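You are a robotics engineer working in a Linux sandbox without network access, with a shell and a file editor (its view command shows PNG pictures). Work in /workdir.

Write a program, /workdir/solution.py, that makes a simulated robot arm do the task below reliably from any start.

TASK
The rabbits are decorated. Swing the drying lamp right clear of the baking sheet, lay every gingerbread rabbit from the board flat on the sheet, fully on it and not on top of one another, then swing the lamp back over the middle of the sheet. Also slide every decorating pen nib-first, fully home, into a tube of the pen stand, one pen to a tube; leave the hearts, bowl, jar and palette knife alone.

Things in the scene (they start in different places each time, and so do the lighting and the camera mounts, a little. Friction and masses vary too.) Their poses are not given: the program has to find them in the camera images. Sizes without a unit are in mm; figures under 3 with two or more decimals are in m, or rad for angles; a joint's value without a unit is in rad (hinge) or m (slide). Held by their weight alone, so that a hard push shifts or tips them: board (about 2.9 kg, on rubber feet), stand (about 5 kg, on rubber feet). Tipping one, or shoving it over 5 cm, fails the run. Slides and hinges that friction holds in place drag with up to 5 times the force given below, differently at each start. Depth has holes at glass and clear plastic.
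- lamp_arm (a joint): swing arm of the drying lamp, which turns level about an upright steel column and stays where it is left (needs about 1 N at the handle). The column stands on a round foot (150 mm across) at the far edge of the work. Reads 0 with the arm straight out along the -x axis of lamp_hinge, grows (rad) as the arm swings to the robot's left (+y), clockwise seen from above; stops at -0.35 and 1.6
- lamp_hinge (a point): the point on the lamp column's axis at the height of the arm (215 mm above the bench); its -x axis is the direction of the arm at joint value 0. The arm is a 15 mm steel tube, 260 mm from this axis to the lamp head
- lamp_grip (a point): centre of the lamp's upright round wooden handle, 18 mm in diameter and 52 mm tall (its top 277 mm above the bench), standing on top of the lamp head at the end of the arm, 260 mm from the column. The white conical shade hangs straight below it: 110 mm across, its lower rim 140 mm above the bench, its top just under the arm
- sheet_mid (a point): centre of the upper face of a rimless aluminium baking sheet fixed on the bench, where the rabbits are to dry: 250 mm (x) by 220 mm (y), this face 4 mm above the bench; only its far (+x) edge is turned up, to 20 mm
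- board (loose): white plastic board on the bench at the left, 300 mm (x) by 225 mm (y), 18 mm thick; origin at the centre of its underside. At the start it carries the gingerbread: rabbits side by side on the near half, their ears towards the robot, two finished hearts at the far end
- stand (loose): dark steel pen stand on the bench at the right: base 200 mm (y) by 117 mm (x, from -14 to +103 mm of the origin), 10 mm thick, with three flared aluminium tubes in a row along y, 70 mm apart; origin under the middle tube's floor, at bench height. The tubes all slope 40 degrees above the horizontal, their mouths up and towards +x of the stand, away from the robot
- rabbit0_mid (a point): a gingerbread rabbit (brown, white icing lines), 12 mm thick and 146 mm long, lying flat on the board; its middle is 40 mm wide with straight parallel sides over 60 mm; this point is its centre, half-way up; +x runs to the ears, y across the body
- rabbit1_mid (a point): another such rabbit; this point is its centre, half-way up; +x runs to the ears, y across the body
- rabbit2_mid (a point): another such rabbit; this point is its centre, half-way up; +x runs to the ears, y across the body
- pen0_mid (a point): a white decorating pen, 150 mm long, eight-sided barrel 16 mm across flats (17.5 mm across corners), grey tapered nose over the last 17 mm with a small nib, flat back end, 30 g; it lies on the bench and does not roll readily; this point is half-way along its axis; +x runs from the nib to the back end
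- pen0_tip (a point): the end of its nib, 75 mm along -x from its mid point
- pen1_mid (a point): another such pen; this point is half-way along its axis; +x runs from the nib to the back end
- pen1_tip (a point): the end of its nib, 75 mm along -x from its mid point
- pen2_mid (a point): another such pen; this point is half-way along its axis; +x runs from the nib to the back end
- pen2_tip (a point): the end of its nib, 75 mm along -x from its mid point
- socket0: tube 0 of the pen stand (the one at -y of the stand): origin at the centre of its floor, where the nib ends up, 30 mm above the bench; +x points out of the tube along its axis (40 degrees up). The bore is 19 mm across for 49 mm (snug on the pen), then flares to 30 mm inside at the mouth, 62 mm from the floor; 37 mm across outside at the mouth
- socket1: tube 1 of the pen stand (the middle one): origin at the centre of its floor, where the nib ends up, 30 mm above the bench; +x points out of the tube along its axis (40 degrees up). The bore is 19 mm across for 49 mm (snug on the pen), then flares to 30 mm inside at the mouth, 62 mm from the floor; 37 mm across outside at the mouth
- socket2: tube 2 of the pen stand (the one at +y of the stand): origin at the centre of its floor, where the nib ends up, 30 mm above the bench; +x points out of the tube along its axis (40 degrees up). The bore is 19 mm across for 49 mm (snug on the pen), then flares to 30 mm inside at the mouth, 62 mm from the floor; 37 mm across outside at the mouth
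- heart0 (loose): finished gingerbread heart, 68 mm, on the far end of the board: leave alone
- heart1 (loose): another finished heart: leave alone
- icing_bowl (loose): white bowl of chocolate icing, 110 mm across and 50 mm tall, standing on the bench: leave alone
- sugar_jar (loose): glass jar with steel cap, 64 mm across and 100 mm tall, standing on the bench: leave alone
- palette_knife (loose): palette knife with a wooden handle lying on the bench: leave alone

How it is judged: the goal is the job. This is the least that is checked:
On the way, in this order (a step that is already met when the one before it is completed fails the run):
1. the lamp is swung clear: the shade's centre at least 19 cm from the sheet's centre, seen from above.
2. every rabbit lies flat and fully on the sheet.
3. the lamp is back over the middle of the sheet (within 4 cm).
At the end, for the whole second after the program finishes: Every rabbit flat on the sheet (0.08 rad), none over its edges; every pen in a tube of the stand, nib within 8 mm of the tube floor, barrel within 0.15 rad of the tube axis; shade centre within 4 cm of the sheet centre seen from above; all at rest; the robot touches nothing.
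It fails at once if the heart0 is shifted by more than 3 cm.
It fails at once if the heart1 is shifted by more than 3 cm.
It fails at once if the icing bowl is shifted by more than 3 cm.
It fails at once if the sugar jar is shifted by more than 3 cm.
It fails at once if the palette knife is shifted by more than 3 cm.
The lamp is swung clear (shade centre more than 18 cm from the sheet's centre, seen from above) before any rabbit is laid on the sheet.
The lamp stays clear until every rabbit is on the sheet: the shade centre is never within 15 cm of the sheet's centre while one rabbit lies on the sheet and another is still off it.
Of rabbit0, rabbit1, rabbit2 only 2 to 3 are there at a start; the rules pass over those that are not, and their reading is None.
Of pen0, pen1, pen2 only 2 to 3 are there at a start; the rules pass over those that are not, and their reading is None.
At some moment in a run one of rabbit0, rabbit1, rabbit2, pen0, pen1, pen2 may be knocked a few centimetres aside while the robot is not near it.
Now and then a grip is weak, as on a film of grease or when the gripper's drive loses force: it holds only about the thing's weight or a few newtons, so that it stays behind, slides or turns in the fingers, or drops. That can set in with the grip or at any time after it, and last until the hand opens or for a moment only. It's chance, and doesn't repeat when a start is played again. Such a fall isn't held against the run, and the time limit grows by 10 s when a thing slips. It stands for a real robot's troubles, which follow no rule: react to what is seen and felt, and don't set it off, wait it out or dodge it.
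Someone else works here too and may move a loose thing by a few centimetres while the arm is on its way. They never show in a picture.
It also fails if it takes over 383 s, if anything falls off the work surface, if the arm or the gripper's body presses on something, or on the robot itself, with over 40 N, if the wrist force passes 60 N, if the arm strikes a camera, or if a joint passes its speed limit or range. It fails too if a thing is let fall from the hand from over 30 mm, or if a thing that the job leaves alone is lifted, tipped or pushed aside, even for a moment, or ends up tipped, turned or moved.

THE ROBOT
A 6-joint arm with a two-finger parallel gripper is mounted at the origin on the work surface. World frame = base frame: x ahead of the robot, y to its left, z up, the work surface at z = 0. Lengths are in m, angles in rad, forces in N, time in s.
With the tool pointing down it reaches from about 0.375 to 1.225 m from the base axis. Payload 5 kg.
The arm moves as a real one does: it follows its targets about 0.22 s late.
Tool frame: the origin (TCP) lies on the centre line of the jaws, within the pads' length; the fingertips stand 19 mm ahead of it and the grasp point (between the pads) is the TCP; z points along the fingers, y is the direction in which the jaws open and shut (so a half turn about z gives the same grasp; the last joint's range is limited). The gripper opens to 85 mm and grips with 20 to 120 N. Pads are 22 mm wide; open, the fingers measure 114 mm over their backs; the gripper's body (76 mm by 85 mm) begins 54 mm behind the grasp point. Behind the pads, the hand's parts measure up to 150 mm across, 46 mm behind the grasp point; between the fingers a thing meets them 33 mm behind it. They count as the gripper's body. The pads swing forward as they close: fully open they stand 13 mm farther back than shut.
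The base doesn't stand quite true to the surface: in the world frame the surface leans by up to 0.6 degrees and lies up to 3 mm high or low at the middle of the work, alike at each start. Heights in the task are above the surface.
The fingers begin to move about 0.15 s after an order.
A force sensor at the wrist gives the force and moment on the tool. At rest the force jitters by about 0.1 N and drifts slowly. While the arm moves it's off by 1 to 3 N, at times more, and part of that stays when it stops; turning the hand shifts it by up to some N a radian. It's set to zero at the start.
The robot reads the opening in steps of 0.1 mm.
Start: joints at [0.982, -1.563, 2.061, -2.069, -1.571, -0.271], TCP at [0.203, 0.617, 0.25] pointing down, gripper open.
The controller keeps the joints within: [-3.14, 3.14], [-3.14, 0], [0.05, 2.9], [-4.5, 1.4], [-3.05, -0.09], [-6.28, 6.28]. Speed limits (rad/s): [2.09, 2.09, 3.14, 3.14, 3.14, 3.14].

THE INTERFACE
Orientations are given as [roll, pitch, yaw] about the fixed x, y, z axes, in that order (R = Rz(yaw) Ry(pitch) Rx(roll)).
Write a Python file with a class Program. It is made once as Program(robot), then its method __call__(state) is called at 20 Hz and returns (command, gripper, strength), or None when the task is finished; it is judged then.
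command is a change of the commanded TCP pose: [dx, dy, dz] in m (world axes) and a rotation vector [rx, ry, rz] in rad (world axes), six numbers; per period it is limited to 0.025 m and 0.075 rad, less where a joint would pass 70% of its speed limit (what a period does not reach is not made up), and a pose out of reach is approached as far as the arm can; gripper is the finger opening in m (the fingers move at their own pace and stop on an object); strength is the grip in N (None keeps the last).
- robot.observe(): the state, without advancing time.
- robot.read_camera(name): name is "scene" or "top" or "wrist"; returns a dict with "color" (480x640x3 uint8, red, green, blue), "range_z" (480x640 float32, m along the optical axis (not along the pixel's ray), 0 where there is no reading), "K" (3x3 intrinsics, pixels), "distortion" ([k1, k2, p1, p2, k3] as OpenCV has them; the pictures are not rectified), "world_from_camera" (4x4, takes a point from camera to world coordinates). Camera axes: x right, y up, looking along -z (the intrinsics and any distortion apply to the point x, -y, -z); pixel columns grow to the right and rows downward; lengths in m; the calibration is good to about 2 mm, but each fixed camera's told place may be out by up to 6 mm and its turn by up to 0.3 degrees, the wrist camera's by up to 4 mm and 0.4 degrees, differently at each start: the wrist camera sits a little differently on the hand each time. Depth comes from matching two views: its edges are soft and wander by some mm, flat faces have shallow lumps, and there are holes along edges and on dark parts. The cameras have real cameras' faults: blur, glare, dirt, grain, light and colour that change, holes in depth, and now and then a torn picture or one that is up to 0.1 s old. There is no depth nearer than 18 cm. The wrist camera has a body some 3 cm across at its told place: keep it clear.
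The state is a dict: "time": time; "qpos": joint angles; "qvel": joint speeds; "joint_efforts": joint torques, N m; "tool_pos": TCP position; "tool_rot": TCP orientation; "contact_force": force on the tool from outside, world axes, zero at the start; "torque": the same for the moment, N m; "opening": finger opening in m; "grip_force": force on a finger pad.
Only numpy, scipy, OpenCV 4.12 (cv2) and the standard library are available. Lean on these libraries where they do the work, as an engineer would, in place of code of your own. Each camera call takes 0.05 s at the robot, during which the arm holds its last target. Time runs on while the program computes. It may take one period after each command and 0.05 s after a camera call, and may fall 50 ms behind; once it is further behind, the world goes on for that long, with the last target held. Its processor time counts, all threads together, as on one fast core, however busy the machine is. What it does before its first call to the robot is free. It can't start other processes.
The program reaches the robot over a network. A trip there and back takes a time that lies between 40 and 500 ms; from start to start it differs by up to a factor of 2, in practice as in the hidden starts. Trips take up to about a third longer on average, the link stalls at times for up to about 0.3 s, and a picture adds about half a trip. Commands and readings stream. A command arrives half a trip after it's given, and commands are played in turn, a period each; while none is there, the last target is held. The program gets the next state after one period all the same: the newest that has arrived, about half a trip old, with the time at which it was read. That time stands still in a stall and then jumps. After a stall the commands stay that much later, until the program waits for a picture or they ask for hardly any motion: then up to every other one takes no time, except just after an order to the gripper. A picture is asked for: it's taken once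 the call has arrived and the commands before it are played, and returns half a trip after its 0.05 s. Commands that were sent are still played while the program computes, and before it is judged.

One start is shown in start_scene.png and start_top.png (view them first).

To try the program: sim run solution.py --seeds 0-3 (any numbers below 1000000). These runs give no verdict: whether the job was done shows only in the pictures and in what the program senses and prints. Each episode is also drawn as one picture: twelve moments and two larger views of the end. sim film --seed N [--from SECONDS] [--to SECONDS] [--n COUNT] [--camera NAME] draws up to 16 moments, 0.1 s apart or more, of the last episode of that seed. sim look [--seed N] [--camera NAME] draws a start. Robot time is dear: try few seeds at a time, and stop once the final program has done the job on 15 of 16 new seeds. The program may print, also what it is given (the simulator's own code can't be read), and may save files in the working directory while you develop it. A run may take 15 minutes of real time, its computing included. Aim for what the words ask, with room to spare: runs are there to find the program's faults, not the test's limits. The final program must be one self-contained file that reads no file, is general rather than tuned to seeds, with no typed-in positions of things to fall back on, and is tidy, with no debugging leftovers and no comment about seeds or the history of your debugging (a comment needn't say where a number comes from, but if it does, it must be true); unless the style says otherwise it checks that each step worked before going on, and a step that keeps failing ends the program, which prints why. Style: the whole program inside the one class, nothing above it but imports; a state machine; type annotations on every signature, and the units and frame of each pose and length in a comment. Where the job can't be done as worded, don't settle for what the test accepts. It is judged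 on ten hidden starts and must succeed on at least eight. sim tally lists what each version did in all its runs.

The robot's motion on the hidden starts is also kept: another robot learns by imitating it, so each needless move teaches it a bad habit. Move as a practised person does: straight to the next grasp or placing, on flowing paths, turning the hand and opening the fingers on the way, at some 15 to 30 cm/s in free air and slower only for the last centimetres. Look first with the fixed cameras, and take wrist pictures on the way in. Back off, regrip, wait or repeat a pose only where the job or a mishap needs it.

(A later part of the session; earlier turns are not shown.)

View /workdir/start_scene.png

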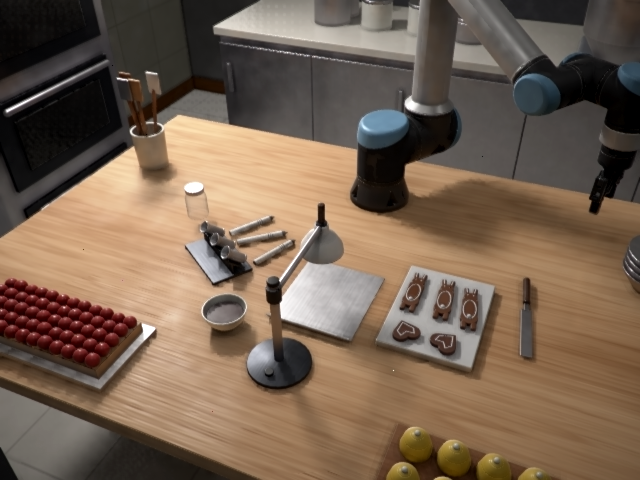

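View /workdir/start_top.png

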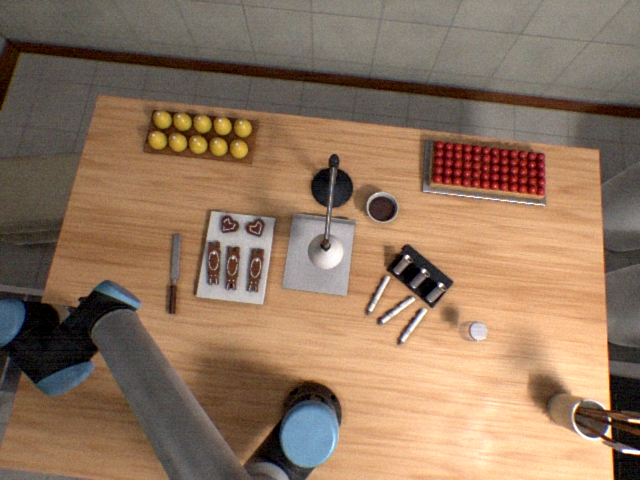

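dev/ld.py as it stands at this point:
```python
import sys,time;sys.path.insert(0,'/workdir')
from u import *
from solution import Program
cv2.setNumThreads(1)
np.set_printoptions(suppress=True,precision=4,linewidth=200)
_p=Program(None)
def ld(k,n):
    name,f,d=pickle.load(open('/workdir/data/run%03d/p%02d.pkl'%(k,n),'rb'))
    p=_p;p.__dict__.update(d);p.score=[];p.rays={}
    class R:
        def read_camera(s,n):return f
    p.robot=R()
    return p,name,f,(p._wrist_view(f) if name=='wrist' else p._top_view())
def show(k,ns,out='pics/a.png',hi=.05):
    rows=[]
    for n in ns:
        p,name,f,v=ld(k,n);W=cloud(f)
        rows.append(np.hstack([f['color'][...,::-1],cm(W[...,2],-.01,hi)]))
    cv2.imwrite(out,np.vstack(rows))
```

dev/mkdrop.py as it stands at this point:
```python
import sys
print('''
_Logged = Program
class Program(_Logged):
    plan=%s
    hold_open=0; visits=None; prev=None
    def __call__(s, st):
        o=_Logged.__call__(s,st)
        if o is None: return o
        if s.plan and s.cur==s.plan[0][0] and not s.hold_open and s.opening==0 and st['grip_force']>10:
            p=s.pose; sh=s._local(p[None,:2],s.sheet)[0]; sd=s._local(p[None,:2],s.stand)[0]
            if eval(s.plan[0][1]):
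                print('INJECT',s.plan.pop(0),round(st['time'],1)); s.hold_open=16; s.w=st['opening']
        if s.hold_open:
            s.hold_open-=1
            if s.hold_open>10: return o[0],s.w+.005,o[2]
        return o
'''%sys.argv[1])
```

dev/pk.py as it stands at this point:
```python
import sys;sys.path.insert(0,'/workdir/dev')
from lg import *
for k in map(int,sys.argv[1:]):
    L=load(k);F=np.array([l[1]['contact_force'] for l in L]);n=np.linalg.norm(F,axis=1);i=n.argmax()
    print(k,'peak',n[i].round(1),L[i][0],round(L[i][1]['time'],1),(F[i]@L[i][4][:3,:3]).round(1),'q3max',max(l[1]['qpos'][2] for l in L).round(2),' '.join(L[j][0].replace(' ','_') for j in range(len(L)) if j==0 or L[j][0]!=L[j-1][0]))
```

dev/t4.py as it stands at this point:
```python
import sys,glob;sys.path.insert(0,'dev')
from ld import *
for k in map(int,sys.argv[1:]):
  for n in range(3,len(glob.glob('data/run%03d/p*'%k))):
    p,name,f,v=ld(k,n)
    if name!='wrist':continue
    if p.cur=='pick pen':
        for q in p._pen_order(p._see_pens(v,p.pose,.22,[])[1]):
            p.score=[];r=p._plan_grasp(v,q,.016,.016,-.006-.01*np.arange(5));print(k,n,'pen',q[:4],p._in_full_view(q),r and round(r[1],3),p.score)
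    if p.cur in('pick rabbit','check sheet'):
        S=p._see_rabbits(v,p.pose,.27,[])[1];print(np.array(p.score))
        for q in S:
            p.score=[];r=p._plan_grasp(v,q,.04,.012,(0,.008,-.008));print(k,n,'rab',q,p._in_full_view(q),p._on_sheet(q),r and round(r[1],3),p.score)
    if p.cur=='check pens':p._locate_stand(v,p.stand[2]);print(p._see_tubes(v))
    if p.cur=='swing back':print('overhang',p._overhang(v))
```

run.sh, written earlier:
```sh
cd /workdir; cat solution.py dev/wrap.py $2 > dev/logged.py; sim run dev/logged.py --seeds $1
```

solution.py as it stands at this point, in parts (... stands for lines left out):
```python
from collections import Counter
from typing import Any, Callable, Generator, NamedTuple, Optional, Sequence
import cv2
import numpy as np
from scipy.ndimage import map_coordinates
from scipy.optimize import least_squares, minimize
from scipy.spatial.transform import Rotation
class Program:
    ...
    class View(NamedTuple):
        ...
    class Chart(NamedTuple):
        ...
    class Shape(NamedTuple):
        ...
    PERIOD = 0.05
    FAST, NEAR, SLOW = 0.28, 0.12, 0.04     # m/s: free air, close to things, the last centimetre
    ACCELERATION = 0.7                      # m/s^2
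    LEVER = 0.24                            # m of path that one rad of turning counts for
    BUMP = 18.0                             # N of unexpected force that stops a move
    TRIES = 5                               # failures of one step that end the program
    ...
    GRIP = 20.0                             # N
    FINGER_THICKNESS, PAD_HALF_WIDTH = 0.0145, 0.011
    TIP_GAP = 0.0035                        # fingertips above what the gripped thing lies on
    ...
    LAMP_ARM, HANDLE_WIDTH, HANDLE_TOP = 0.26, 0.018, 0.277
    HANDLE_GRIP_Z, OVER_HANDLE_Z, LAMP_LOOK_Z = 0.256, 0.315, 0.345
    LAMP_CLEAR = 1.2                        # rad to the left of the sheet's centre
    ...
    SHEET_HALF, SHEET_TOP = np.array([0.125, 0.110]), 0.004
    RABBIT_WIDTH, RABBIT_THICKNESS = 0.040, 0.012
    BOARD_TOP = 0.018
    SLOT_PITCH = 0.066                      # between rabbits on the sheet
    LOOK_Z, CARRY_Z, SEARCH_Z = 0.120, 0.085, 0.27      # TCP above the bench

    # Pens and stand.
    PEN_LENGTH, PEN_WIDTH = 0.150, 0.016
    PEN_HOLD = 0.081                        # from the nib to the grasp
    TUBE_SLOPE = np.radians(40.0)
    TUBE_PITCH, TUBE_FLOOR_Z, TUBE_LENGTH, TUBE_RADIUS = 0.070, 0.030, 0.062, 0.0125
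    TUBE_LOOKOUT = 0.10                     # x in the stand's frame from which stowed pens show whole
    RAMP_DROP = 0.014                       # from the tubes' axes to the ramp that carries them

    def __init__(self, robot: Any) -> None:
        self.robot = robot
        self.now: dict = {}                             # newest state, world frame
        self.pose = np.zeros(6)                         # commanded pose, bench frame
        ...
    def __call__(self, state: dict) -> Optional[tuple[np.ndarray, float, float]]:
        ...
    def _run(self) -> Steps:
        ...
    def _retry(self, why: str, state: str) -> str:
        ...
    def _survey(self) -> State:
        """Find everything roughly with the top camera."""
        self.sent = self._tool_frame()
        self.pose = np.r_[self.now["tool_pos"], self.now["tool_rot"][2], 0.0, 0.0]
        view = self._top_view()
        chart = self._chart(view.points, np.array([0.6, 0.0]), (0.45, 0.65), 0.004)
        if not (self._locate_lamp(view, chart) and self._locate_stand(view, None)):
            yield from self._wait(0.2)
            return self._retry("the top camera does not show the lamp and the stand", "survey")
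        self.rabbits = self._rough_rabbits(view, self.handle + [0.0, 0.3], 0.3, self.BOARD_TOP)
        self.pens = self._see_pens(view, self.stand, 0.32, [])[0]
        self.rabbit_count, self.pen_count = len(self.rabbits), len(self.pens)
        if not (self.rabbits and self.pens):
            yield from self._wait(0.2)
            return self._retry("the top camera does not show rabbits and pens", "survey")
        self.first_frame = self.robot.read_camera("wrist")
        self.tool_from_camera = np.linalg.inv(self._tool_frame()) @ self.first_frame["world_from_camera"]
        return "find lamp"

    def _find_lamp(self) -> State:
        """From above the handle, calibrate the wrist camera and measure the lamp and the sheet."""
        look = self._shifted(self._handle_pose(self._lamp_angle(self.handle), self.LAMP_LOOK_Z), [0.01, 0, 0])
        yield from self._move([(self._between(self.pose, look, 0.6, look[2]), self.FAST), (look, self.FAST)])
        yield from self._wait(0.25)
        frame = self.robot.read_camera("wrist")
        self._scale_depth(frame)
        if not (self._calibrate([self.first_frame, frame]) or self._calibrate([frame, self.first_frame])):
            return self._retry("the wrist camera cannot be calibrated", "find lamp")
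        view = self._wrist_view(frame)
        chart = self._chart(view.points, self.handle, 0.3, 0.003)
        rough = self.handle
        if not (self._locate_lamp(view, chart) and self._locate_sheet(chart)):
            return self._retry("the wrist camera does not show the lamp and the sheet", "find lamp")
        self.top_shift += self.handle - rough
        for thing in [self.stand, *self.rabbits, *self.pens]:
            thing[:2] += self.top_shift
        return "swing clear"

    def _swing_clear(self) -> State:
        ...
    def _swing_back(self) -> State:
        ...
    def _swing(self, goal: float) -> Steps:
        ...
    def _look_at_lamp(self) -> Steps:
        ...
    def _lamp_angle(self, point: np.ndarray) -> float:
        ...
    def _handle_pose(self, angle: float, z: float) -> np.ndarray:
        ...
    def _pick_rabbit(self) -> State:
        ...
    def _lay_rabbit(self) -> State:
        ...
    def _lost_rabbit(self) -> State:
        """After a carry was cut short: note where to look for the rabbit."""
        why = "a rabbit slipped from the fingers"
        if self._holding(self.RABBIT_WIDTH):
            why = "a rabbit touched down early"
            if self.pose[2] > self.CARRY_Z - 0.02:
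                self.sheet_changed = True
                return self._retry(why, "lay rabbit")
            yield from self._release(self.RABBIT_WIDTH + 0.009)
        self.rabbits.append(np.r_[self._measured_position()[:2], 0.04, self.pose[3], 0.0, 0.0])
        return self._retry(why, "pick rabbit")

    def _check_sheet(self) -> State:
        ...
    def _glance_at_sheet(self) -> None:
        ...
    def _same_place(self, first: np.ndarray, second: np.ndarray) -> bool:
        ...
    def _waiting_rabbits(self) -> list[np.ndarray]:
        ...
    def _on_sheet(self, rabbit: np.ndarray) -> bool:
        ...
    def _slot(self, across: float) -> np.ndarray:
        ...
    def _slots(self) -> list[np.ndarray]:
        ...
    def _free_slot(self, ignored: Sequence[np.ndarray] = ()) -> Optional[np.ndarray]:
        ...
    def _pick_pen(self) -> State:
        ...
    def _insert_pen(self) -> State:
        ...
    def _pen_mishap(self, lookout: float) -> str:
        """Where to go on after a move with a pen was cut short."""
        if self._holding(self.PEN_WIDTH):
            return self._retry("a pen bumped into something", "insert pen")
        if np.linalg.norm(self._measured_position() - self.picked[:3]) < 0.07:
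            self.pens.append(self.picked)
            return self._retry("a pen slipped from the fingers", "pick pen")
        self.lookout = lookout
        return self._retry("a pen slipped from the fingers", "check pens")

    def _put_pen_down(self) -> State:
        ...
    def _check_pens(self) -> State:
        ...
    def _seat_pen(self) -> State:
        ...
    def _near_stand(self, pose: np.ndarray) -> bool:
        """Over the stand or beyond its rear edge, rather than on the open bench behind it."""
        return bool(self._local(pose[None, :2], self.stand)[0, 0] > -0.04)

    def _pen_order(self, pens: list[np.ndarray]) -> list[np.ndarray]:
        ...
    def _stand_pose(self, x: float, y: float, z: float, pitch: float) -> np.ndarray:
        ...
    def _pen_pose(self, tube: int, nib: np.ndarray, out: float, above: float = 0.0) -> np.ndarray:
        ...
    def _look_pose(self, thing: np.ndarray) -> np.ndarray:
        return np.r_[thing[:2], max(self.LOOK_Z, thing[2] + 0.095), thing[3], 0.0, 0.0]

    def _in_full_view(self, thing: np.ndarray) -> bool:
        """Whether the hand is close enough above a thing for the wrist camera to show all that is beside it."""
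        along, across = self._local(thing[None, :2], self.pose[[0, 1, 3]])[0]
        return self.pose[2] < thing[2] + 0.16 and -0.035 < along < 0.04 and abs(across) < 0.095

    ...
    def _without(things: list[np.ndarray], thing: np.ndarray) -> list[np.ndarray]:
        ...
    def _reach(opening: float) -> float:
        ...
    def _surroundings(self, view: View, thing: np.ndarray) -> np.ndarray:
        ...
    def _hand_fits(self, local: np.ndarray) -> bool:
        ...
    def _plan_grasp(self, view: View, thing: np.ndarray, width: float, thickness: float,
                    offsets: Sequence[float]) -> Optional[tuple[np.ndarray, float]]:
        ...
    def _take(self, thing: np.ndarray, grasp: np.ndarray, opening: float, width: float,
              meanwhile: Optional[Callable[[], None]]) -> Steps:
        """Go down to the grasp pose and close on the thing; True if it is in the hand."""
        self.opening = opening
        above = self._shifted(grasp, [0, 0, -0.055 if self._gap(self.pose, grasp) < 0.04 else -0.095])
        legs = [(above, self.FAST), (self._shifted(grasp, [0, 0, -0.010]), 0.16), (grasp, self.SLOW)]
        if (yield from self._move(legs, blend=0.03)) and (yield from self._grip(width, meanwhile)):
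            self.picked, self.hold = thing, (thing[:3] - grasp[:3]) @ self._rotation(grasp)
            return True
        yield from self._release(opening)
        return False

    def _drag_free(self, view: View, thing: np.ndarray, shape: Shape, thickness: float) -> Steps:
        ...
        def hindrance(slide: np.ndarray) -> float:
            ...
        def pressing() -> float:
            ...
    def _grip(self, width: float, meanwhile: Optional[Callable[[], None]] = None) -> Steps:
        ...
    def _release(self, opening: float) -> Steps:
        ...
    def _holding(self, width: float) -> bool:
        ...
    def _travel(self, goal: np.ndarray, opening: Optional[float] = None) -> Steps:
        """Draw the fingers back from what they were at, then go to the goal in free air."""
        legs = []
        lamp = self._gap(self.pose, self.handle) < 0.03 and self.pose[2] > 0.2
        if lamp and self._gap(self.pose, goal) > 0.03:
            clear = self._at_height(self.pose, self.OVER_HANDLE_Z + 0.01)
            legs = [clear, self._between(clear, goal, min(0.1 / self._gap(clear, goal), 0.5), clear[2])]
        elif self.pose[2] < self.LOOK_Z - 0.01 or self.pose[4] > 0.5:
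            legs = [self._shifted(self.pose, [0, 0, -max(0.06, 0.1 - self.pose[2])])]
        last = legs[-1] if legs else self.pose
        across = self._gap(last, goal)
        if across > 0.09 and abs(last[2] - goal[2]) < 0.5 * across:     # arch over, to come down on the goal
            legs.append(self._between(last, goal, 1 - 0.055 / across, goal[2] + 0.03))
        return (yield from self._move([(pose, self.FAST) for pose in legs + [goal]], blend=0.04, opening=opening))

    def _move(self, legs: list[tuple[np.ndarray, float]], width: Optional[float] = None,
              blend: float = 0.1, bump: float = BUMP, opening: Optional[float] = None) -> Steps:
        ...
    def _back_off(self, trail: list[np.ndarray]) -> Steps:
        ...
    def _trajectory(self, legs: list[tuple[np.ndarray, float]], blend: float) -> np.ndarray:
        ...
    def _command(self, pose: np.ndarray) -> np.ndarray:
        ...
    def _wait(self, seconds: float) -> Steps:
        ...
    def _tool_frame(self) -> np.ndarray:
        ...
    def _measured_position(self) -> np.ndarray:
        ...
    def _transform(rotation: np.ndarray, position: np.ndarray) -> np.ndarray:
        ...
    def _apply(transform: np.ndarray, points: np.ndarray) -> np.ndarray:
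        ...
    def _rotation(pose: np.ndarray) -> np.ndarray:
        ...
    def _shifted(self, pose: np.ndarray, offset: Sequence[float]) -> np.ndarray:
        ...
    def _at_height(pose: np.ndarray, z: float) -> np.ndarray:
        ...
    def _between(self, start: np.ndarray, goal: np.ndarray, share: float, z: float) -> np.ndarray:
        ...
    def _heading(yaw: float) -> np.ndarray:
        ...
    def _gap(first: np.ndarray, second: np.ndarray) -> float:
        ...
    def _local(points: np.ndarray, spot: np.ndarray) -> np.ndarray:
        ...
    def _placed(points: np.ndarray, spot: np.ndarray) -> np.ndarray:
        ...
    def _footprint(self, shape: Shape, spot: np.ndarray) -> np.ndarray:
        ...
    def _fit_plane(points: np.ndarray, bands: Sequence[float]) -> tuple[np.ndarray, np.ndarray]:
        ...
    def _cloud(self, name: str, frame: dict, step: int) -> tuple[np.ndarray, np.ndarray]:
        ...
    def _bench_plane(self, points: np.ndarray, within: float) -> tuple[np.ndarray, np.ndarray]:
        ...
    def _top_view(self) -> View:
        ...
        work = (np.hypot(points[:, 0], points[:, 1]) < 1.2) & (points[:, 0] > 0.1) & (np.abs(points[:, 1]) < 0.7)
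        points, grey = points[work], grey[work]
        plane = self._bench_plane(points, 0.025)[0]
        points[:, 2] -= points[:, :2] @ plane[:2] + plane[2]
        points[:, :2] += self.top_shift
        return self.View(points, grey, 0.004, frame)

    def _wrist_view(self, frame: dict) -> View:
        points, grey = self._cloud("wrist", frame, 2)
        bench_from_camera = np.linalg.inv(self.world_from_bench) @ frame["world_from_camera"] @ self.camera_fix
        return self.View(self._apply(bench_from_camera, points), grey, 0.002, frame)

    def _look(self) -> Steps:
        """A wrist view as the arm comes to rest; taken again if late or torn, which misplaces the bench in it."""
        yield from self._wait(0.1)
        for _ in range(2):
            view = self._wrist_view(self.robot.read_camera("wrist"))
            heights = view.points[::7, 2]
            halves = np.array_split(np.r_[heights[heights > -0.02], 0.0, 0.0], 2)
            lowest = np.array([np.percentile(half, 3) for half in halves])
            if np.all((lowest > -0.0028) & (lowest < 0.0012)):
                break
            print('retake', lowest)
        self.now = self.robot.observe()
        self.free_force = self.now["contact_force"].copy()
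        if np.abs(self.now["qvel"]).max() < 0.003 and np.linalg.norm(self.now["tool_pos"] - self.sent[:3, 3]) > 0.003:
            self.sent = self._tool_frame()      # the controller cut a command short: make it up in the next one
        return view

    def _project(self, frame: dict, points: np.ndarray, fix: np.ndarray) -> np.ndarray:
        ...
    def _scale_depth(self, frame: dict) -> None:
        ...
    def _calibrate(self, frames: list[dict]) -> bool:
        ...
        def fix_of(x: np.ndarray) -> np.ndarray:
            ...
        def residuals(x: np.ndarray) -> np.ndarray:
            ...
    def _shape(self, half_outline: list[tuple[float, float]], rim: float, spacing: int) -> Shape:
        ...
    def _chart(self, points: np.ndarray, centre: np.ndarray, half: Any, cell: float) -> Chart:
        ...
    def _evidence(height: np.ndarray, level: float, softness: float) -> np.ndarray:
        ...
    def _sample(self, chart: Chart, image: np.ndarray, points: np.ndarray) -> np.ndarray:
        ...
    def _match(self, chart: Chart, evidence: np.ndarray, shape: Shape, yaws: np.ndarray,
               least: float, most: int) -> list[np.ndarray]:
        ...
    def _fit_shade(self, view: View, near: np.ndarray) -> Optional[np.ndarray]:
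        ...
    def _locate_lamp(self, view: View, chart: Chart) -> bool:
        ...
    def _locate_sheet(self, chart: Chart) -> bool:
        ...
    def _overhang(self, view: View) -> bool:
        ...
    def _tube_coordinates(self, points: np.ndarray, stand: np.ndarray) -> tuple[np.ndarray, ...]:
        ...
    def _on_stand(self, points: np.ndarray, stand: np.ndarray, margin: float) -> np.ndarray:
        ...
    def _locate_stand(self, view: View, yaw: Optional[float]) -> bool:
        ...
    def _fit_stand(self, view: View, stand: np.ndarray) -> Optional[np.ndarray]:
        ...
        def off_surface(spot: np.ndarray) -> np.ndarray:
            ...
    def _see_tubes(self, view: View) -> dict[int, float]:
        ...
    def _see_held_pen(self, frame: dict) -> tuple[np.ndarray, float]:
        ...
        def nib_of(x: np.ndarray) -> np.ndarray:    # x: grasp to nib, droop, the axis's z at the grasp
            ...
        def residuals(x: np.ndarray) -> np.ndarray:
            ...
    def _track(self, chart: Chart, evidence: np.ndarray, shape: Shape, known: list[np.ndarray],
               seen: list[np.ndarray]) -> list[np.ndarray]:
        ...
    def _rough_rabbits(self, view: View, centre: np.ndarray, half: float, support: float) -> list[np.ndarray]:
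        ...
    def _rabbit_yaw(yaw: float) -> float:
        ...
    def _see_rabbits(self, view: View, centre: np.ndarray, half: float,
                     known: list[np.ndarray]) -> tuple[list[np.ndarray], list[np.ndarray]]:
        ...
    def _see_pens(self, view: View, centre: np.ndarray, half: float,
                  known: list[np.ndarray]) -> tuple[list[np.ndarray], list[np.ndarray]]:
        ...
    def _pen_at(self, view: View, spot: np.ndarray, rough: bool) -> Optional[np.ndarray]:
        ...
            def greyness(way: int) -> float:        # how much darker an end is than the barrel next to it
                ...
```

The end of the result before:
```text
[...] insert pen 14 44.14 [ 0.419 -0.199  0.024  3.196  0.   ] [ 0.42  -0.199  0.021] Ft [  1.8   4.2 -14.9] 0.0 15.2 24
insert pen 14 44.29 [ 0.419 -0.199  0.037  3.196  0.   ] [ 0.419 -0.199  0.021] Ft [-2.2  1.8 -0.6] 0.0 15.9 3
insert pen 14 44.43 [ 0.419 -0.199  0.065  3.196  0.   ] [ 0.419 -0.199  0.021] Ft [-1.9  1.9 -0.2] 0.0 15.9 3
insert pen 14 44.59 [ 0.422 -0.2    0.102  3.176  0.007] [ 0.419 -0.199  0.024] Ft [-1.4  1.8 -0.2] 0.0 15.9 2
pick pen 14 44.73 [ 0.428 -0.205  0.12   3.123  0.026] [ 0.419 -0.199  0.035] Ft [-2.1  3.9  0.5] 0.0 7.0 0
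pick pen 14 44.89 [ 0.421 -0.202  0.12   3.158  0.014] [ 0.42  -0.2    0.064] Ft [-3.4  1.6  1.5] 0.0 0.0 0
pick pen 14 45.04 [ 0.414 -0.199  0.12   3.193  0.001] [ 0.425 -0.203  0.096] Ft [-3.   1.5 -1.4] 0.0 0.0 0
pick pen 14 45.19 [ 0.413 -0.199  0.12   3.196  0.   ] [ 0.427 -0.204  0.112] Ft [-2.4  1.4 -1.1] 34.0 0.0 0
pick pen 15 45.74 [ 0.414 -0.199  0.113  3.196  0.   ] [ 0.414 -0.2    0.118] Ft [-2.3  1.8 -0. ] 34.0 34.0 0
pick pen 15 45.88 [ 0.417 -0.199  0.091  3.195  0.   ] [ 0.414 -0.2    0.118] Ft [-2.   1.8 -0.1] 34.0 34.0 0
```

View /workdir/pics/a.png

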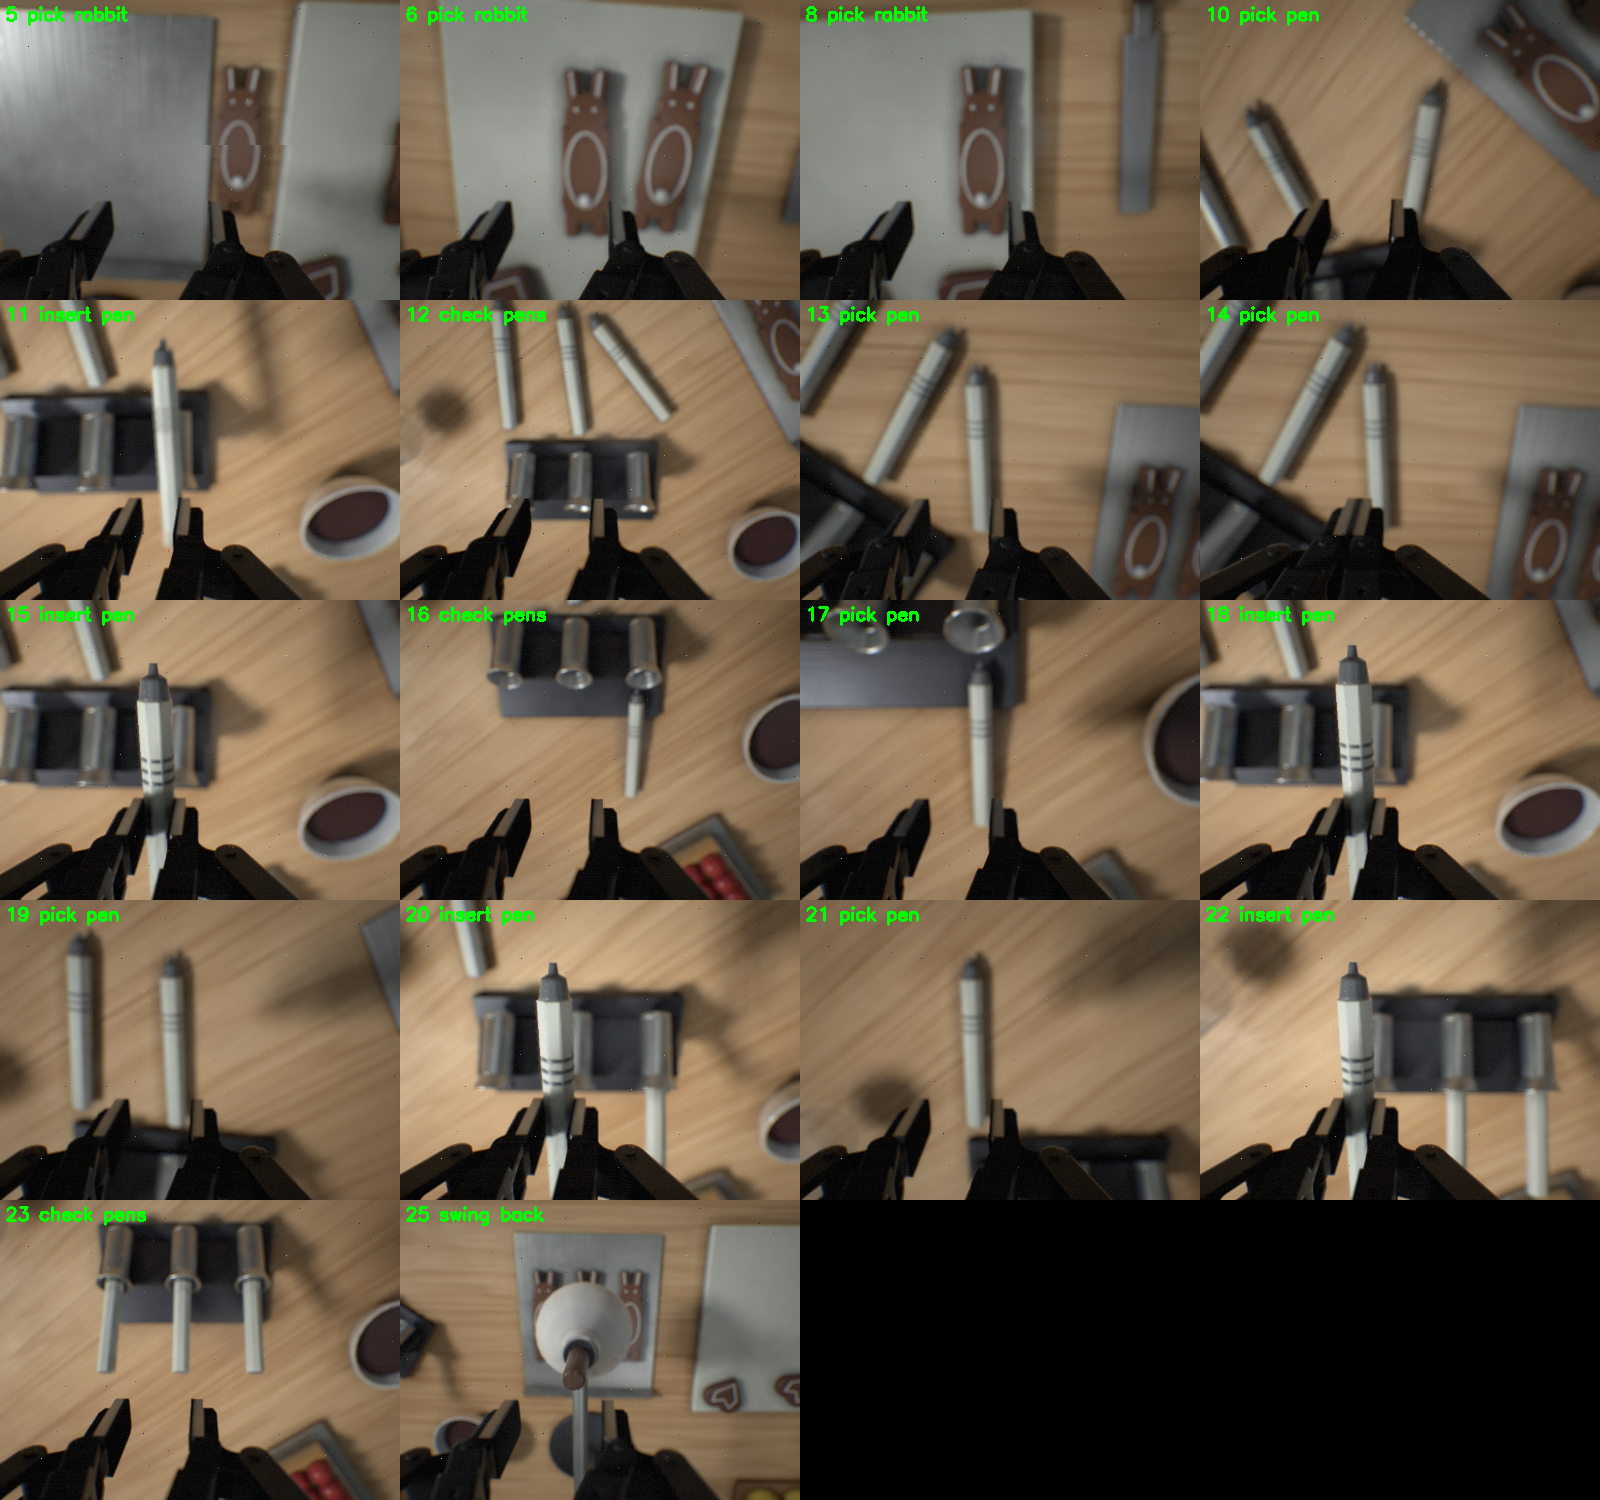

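```bash
cd /workdir; python3 - <<'E'
import sys,glob;sys.path.insert(0,'dev')
from ld import *
show(14,[5],hi=.03)
n=0
for fn in sorted(glob.glob('data/run*/p*.pkl')):
    name,f,d=pickle.load(open(fn,'rb'));n+=1
    g=cv2.blur(f['color'][...,1].astype(np.float32),(5,1));e=np.abs(np.diff(g,axis=0)).mean(1);r=e[1:-1]/np.maximum(e[:-2],e[2:])
    z=f['range_z'];ez=np.minimum(np.abs(np.diff(z,axis=0)),.01).mean(1);rz=ez[1:-1]/np.maximum(ez[:-2],ez[2:])
    if r.max()>1.6 or rz.max()>1.5:print(fn,name,d['cur'],r.max().round(2),r.argmax(),rz.max().round(2),rz.argmax(),rz[r.argmax()].round(2))
print(n)
E
```

View /workdir/pics/a.png

```text
data/run001/p05.pkl wrist lay rabbit 1.65 1 1.16 109 0.93
data/run003/p11.pkl wrist pick pen 3.75 210 1.12 466 1.01
data/run003/p14.pkl wrist insert pen 1.8 139 1.18 354 0.97
data/run003/p15.pkl wrist insert pen 1.64 139 1.14 344 0.92
data/run007/p00.pkl top survey 1.72 60 1.08 257 0.99
data/run007/p05.pkl wrist pick rabbit 1.62 464 1.17 396 0.88
data/run007/p09.pkl wrist pick pen 1.71 426 1.14 311 1.01
data/run007/p10.pkl wrist insert pen 1.66 141 1.14 450 0.87
data/run007/p12.pkl top check sheet 1.61 115 1.08 343 0.84
data/run007/p14.pkl wrist swing back 1.71 441 1.17 426 0.85
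data/run009/p14.pkl wrist insert pen 1.75 142 1.36 85 0.85
data/run011/p16.pkl top check sheet 1.67 86 1.09 469 0.98
data/run012/p00.pkl top survey 2.34 168 1.09 285 0.94
data/run012/p06.pkl top pick rabbit 2.25 168 1.11 115 0.99
data/run012/p08.pkl top pick rabbit 2.24 168 1.07 231 0.96
data/run012/p12.pkl wrist insert pen 1.75 293 1.23 441 0.96
data/run012/p16.pkl top check sheet 2.19 168 1.08 48 0.95
data/run013/p04.pkl wrist pick rabbit 5.25 264 1.11 344 0.99
data/run014/p05.pkl wrist pick rabbit 3.81 230 1.14 457 1.06
data/run014/p07.pkl top pick rabbit 1.76 315 1.11 112 0.98
data/run014/p09.pkl top pick rabbit 1.8 169 1.11 316 0.95
data/run014/p15.pkl wrist insert pen 1.66 143 1.15 312 0.89
data/run014/p18.pkl wrist insert pen 1.65 143 1.13 453 1.01
data/run014/p24.pkl top check sheet 1.85 315 1.09 146 0.98
246
```

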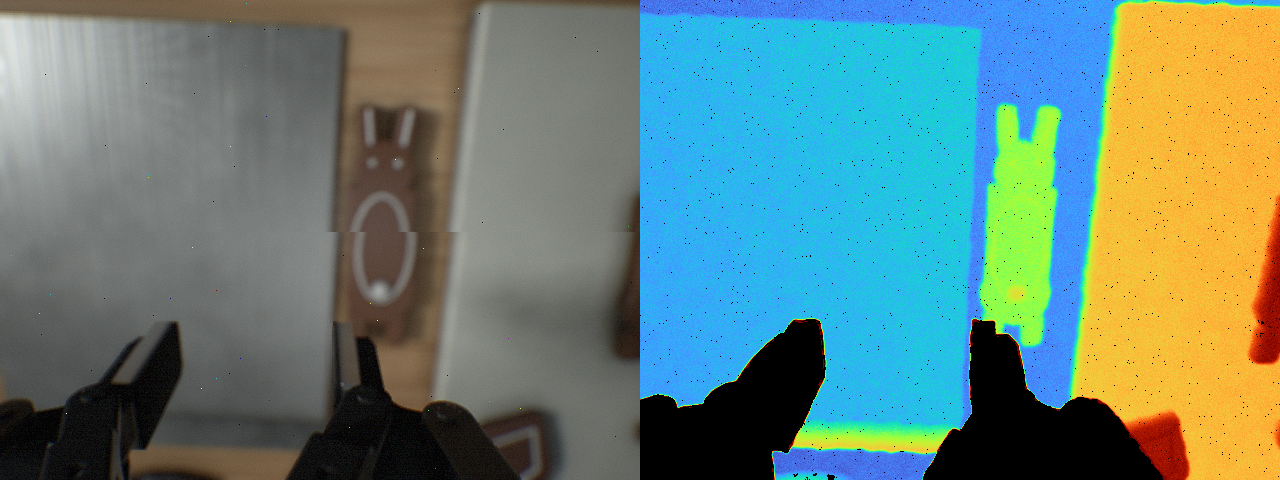

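```bash
cd /workdir; python3 - <<'E'
s=open('solution.py').read()
def rep(a,b,n=1):
    global s
    assert s.count(a)>=1,a
    s=s.replace(a,b)
def cut(a,b,new):
    global s
    i=s.index(a);j=s.index(b,i);s=s[:i]+new+s[j:]
rep('self.robot.read_camera("wrist")','self._wrist_frame()')
rep('''    def _wrist_view(''','''    def _wrist_frame(self) -> dict:
        """A wrist picture, taken again if torn: one row then differs sharply from the next."""
        for _ in range(2):
            frame = self.robot.read_camera("wrist")
            change = np.abs(np.diff(cv2.blur(frame["color"][..., 1].astype(np.float32), (5, 1)), axis=0)).mean(axis=1)
            if np.all(change[1:-1] < 2.6 * np.maximum(change[:-2], change[2:]) + 0.1):
                break
        return frame

    def _wrist_view(''')
rep("taken again if late or torn, which misplaces the bench in it.","taken again if it is late, which misplaces the bench in it.")
rep('''        return bool(self._local(pose[None, :2], self.stand)[0, 0] > -0.04)''','''        return bool(self._local(pose[None, :2], self.stand)[0, 0] > -0.04) and self._gap(pose, self.stand) < 0.3''')
rep('''"""Over the stand or beyond its rear edge, rather than on the open bench behind it."""''','''"""Over, beside or in front of the stand, rather than on the open bench behind it."""''')
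rep('''        return np.r_[thing[:2], max(self.LOOK_Z, thing[2] + 0.095), thing[3], 0.0, 0.0]''','''        z = self.OVER_PENS_Z if self._near_stand(thing) else max(self.LOOK_Z, thing[2] + 0.095)
        return np.r_[thing[:2], z, thing[3], 0.0, 0.0]''')
rep("    TUBE_LOOKOUT =","    OVER_PENS_Z = 0.18                      # TCP height at which the fingers clear stowed pens\n    TUBE_LOOKOUT =")
rep("self.pose[2] < thing[2] + 0.16 and","self.pose[2] < thing[2] + 0.185 and")
rep('''        above = self._shifted(grasp, [0, 0, -0.055 if self._gap(self.pose, grasp) < 0.04 else -0.095])
''','''        direct = self._gap(self.pose, grasp) < 0.04 and abs(grasp[3] - self.pose[3]) < 0.4
        drop = 0.055 if direct and not self._near_stand(grasp) else self.pose[2] - grasp[2]
        above = self._shifted(grasp, [0, 0, -drop])
''')
rep('''        elif self.pose[2] < self.LOOK_Z - 0.01 or self.pose[4] > 0.5:
            legs = [self._shifted(self.pose, [0, 0, -max(0.06, 0.1 - self.pose[2])])]
''','''        elif self.pose[2] < self.OVER_PENS_Z - 0.005 and self._near_stand(self.pose) and self.pose[4] < 0.35:
            legs = [self._shifted(self.pose, [0, 0, self.pose[2] - self.OVER_PENS_Z - 0.02])]
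        elif self.pose[2] < self.LOOK_Z - 0.01 or self.pose[4] > 0.35:
            legs = [self._shifted(self.pose, [0, 0, -max(0.06, 0.1 - self.pose[2])])]
''')
rep('''            return self._retry("a pen bumped into something", "insert pen")
''','''            return self._retry("a pen bumped into something", "insert pen")
        self.opening = self.PEN_WIDTH + 0.018
''')
rep('''            yield from self._release(self.RABBIT_WIDTH + 0.009)
        self.rabbits.append(np.r_''','''            yield from self._release(self.RABBIT_WIDTH + 0.009)
        self.opening = self.RABBIT_WIDTH + 0.012
        self.rabbits.append(np.r_''')
open('solution.py','w').write(s)
E
python3 dev/mkdrop.py "[('lay rabbit','sh[1]<.232')]" > dev/inj.py; cat >> dev/inj.py <<'E'

_Drop = Program
class Program(_Drop):
    bad=1; glances=0
    def _see_held_pen(s,f):
        r=_Base._see_held_pen(s,f)
        if s.bad: s.bad=0; return np.zeros(3),0.
        return r
    def _pen_pose(s,tube,nib,out,above=0.):
        if s.cur=='insert pen' and tube==0: out=max(out,.016+out/10)
        return _Base._pen_pose(s,tube,nib,out,above)
    def _move(s,legs,*a,**k):
        if s.cur=='lay rabbit' and not s.pens_home and len(s.rabbits)==s.rabbit_count-1 and not s._waiting_rabbits():
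            legs=legs[:1]+[(s._shifted(p,[.065,0,0]),v) for p,v in legs[1:]]; print('OVERHANG')
        return (yield from _Base._move(s,legs,*a,**k))
    def _glance_at_sheet(s):
        if s.cur=='check sheet' and not s.glances: s.glances=1; s.sheet_changed=False
        else: _Base._glance_at_sheet(s)
E
bash dev/run.sh 12 dev/inj.py; python3 dev/pk.py 15; python3 dev/t4.py 15 | grep -v "^\["
cat > dev/sheet.py <<'E'
import sys,glob;sys.path.insert(0,'dev')
from ld import *
T=[]
for n in range(int(sys.argv[2]),60):
    try:p,name,f,v=ld(int(sys.argv[1]),n)
    except: break
    if name=='wrist':
        i=cv2.resize(f['color'][...,::-1],(320,240));cv2.putText(i,f'{n} {p.cur}',(5,20),0,.6,(0,255,0),2);T.append(i)
T+=[T[0]*0]*4
cv2.imwrite('pics/a.png',np.vstack([np.hstack(T[i*5:i*5+5]) for i in range(len(T)//5)]))
E
python3 dev/sheet.py 15 4
```

View /workdir/pics/a.png

```text
seed 12: ran (105.3 s, 0.81 s of it while the program computed)
  peaks (forces smoothed over 0.04 s; joint_speed as a share of its limit): {'wrist_N': 45.19, 'joint_speed': 0.5}; upsets: ['rabbit1 knocked at 18.6 s']
  printed:
    /workdir/data/run015
    INJECT ('lay rabbit', 'sh[1]<.232') 13.2
    14.0 s: a rabbit slipped from the fingers
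    29.2 s: a rabbit is not where it was expected
    31.6 s: a rabbit is not where it was expected
    33.9 s: a rabbit has moved
    OVERHANG
    held [0.0815 0.0116 0.0151] [0.081  0.     0.0151]
    45.3 s: a pen is held badly
    held [0.0812 0.0067 0.0152] [0.081  0.     0.0151]
    held [ 0.0804 -0.0062  0.0152] [ 0.081  -0.      0.0151]
    held [ 0.0812 -0.0037  0.0154] [ 0.081  -0.      0.0151]
    82.6 s: a rabbit lies over the sheet's edge
    89.5 s: a rabbit is not properly on the sheet
    done at 103.8 s
seed 12 drawn, picture: /workdir/pics/film_29_12.png
1 run
15 peak 52.1 lay rabbit 26.9 [  8.5   3.3 -51.3] q3max 2.7 find_lamp swing_clear pick_rabbit lay_rabbit pick_rabbit lay_rabbit pick_rabbit lay_rabbit pick_rabbit lay_rabbit pick_pen insert_pen put_pen_down pick_pen insert_pen pick_pen insert_pen pick_pen insert_pen check_pens swing_back swing_clear check_sheet pick_rabbit lay_rabbit check_sheet swing_back
15 4 rab [ 0.5049  0.311   0.0243  3.1433  0.     -0.    ] True False 0.052 [0]
15 4 rab [ 0.4832  0.2427  0.0243  3.079  -0.     -0.    ] True False 0.052 [2]
15 4 rab [ 0.5081  0.3883  0.0244  2.934   0.     -0.    ] False False 0.052 [0]
15 5 rab [0.5062 0.3114 0.0243 3.1579 0.     0.    ] True False 0.052 [0]
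15 5 rab [0.5084 0.3882 0.0244 2.9383 0.     0.    ] False False 0.052 [0]
15 5 rab [ 0.4815  0.2425  0.0243  3.0755 -0.     -0.    ] True False 0.052 [0]
15 6 rab [ 0.5075  0.3881  0.0243  2.9402  0.     -0.    ] True False 0.052 [0]
15 9 rab [ 0.4842  0.0517  0.01    3.1419  0.     -0.    ] False True 0.052 [5]
15 9 rab [ 0.4822 -0.0143  0.0101  3.1416 -0.     -0.    ] False True 0.052 [4]
15 10 rab [ 0.4841  0.0517  0.0101  3.1417  0.     -0.    ] False True 0.052 [5]
15 10 rab [ 0.4822 -0.0143  0.0101  3.1413  0.      0.    ] False True 0.052 [4]
15 11 rab [0.5717 0.3163 0.0241 3.0756 0.     0.    ] False False 0.052 [81, 8]
15 12 rab [ 0.5722  0.3168  0.0243  3.0738  0.     -0.    ] True False 0.052 [0]
15 14 pen [ 0.3849 -0.1792  0.0081  2.719 ] True 0.034 [4]
15 14 pen [ 0.3502 -0.2432  0.0079  2.4757] True 0.034 [2]
15 16 pen [ 0.3845 -0.1797  0.0081  2.7164] True 0.034 [0]
15 16 pen [ 0.3503 -0.2432  0.0079  2.4752] True 0.034 [0]
15 18 pen [ 0.3505 -0.2424  0.008   2.4755] True 0.034 [2]
15 18 pen [ 0.3062 -0.3092  0.0078  2.7535] True 0.034 [1]
15 20 pen [ 0.3064 -0.3081  0.0081  2.7523] True 0.034 [4]
{-1: -5.455828457393008e-05, 0: -3.9756627198545e-05, 1: -0.0001842288762903821}
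overhang True
15 26 rab [0.4842 0.0517 0.0101 3.1416 0.     0.    ] False True 0.045 [16, 13, 16]
15 26 rab [ 0.4203  0.1197  0.01    3.1423  0.     -0.    ] False False 0.045 [0, 0, 0]
15 26 rab [ 0.4822 -0.0143  0.0101  3.1415 -0.     -0.    ] False True 0.045 [13, 10, 13]
15 27 rab [0.4189 0.1187 0.01   3.1416 0.     0.    ] True False 0.052 [2]
15 27 rab [0.4834 0.0517 0.01   3.158  0.     0.    ] False True 0.052 [0]
15 27 rab [ 0.4774 -0.0154  0.01    3.1348 -0.     -0.    ] False True 0.052 [0]
15 30 rab [0.4842 0.0517 0.01   3.1417 0.     0.    ] False True 0.049 [13]
15 30 rab [ 0.4819  0.1187  0.01    3.1574  0.     -0.    ] False True 0.049 [3]
15 30 rab [ 0.4826 -0.0143  0.01    3.1416 -0.      0.    ] False True 0.049 [9]
overhang False
```

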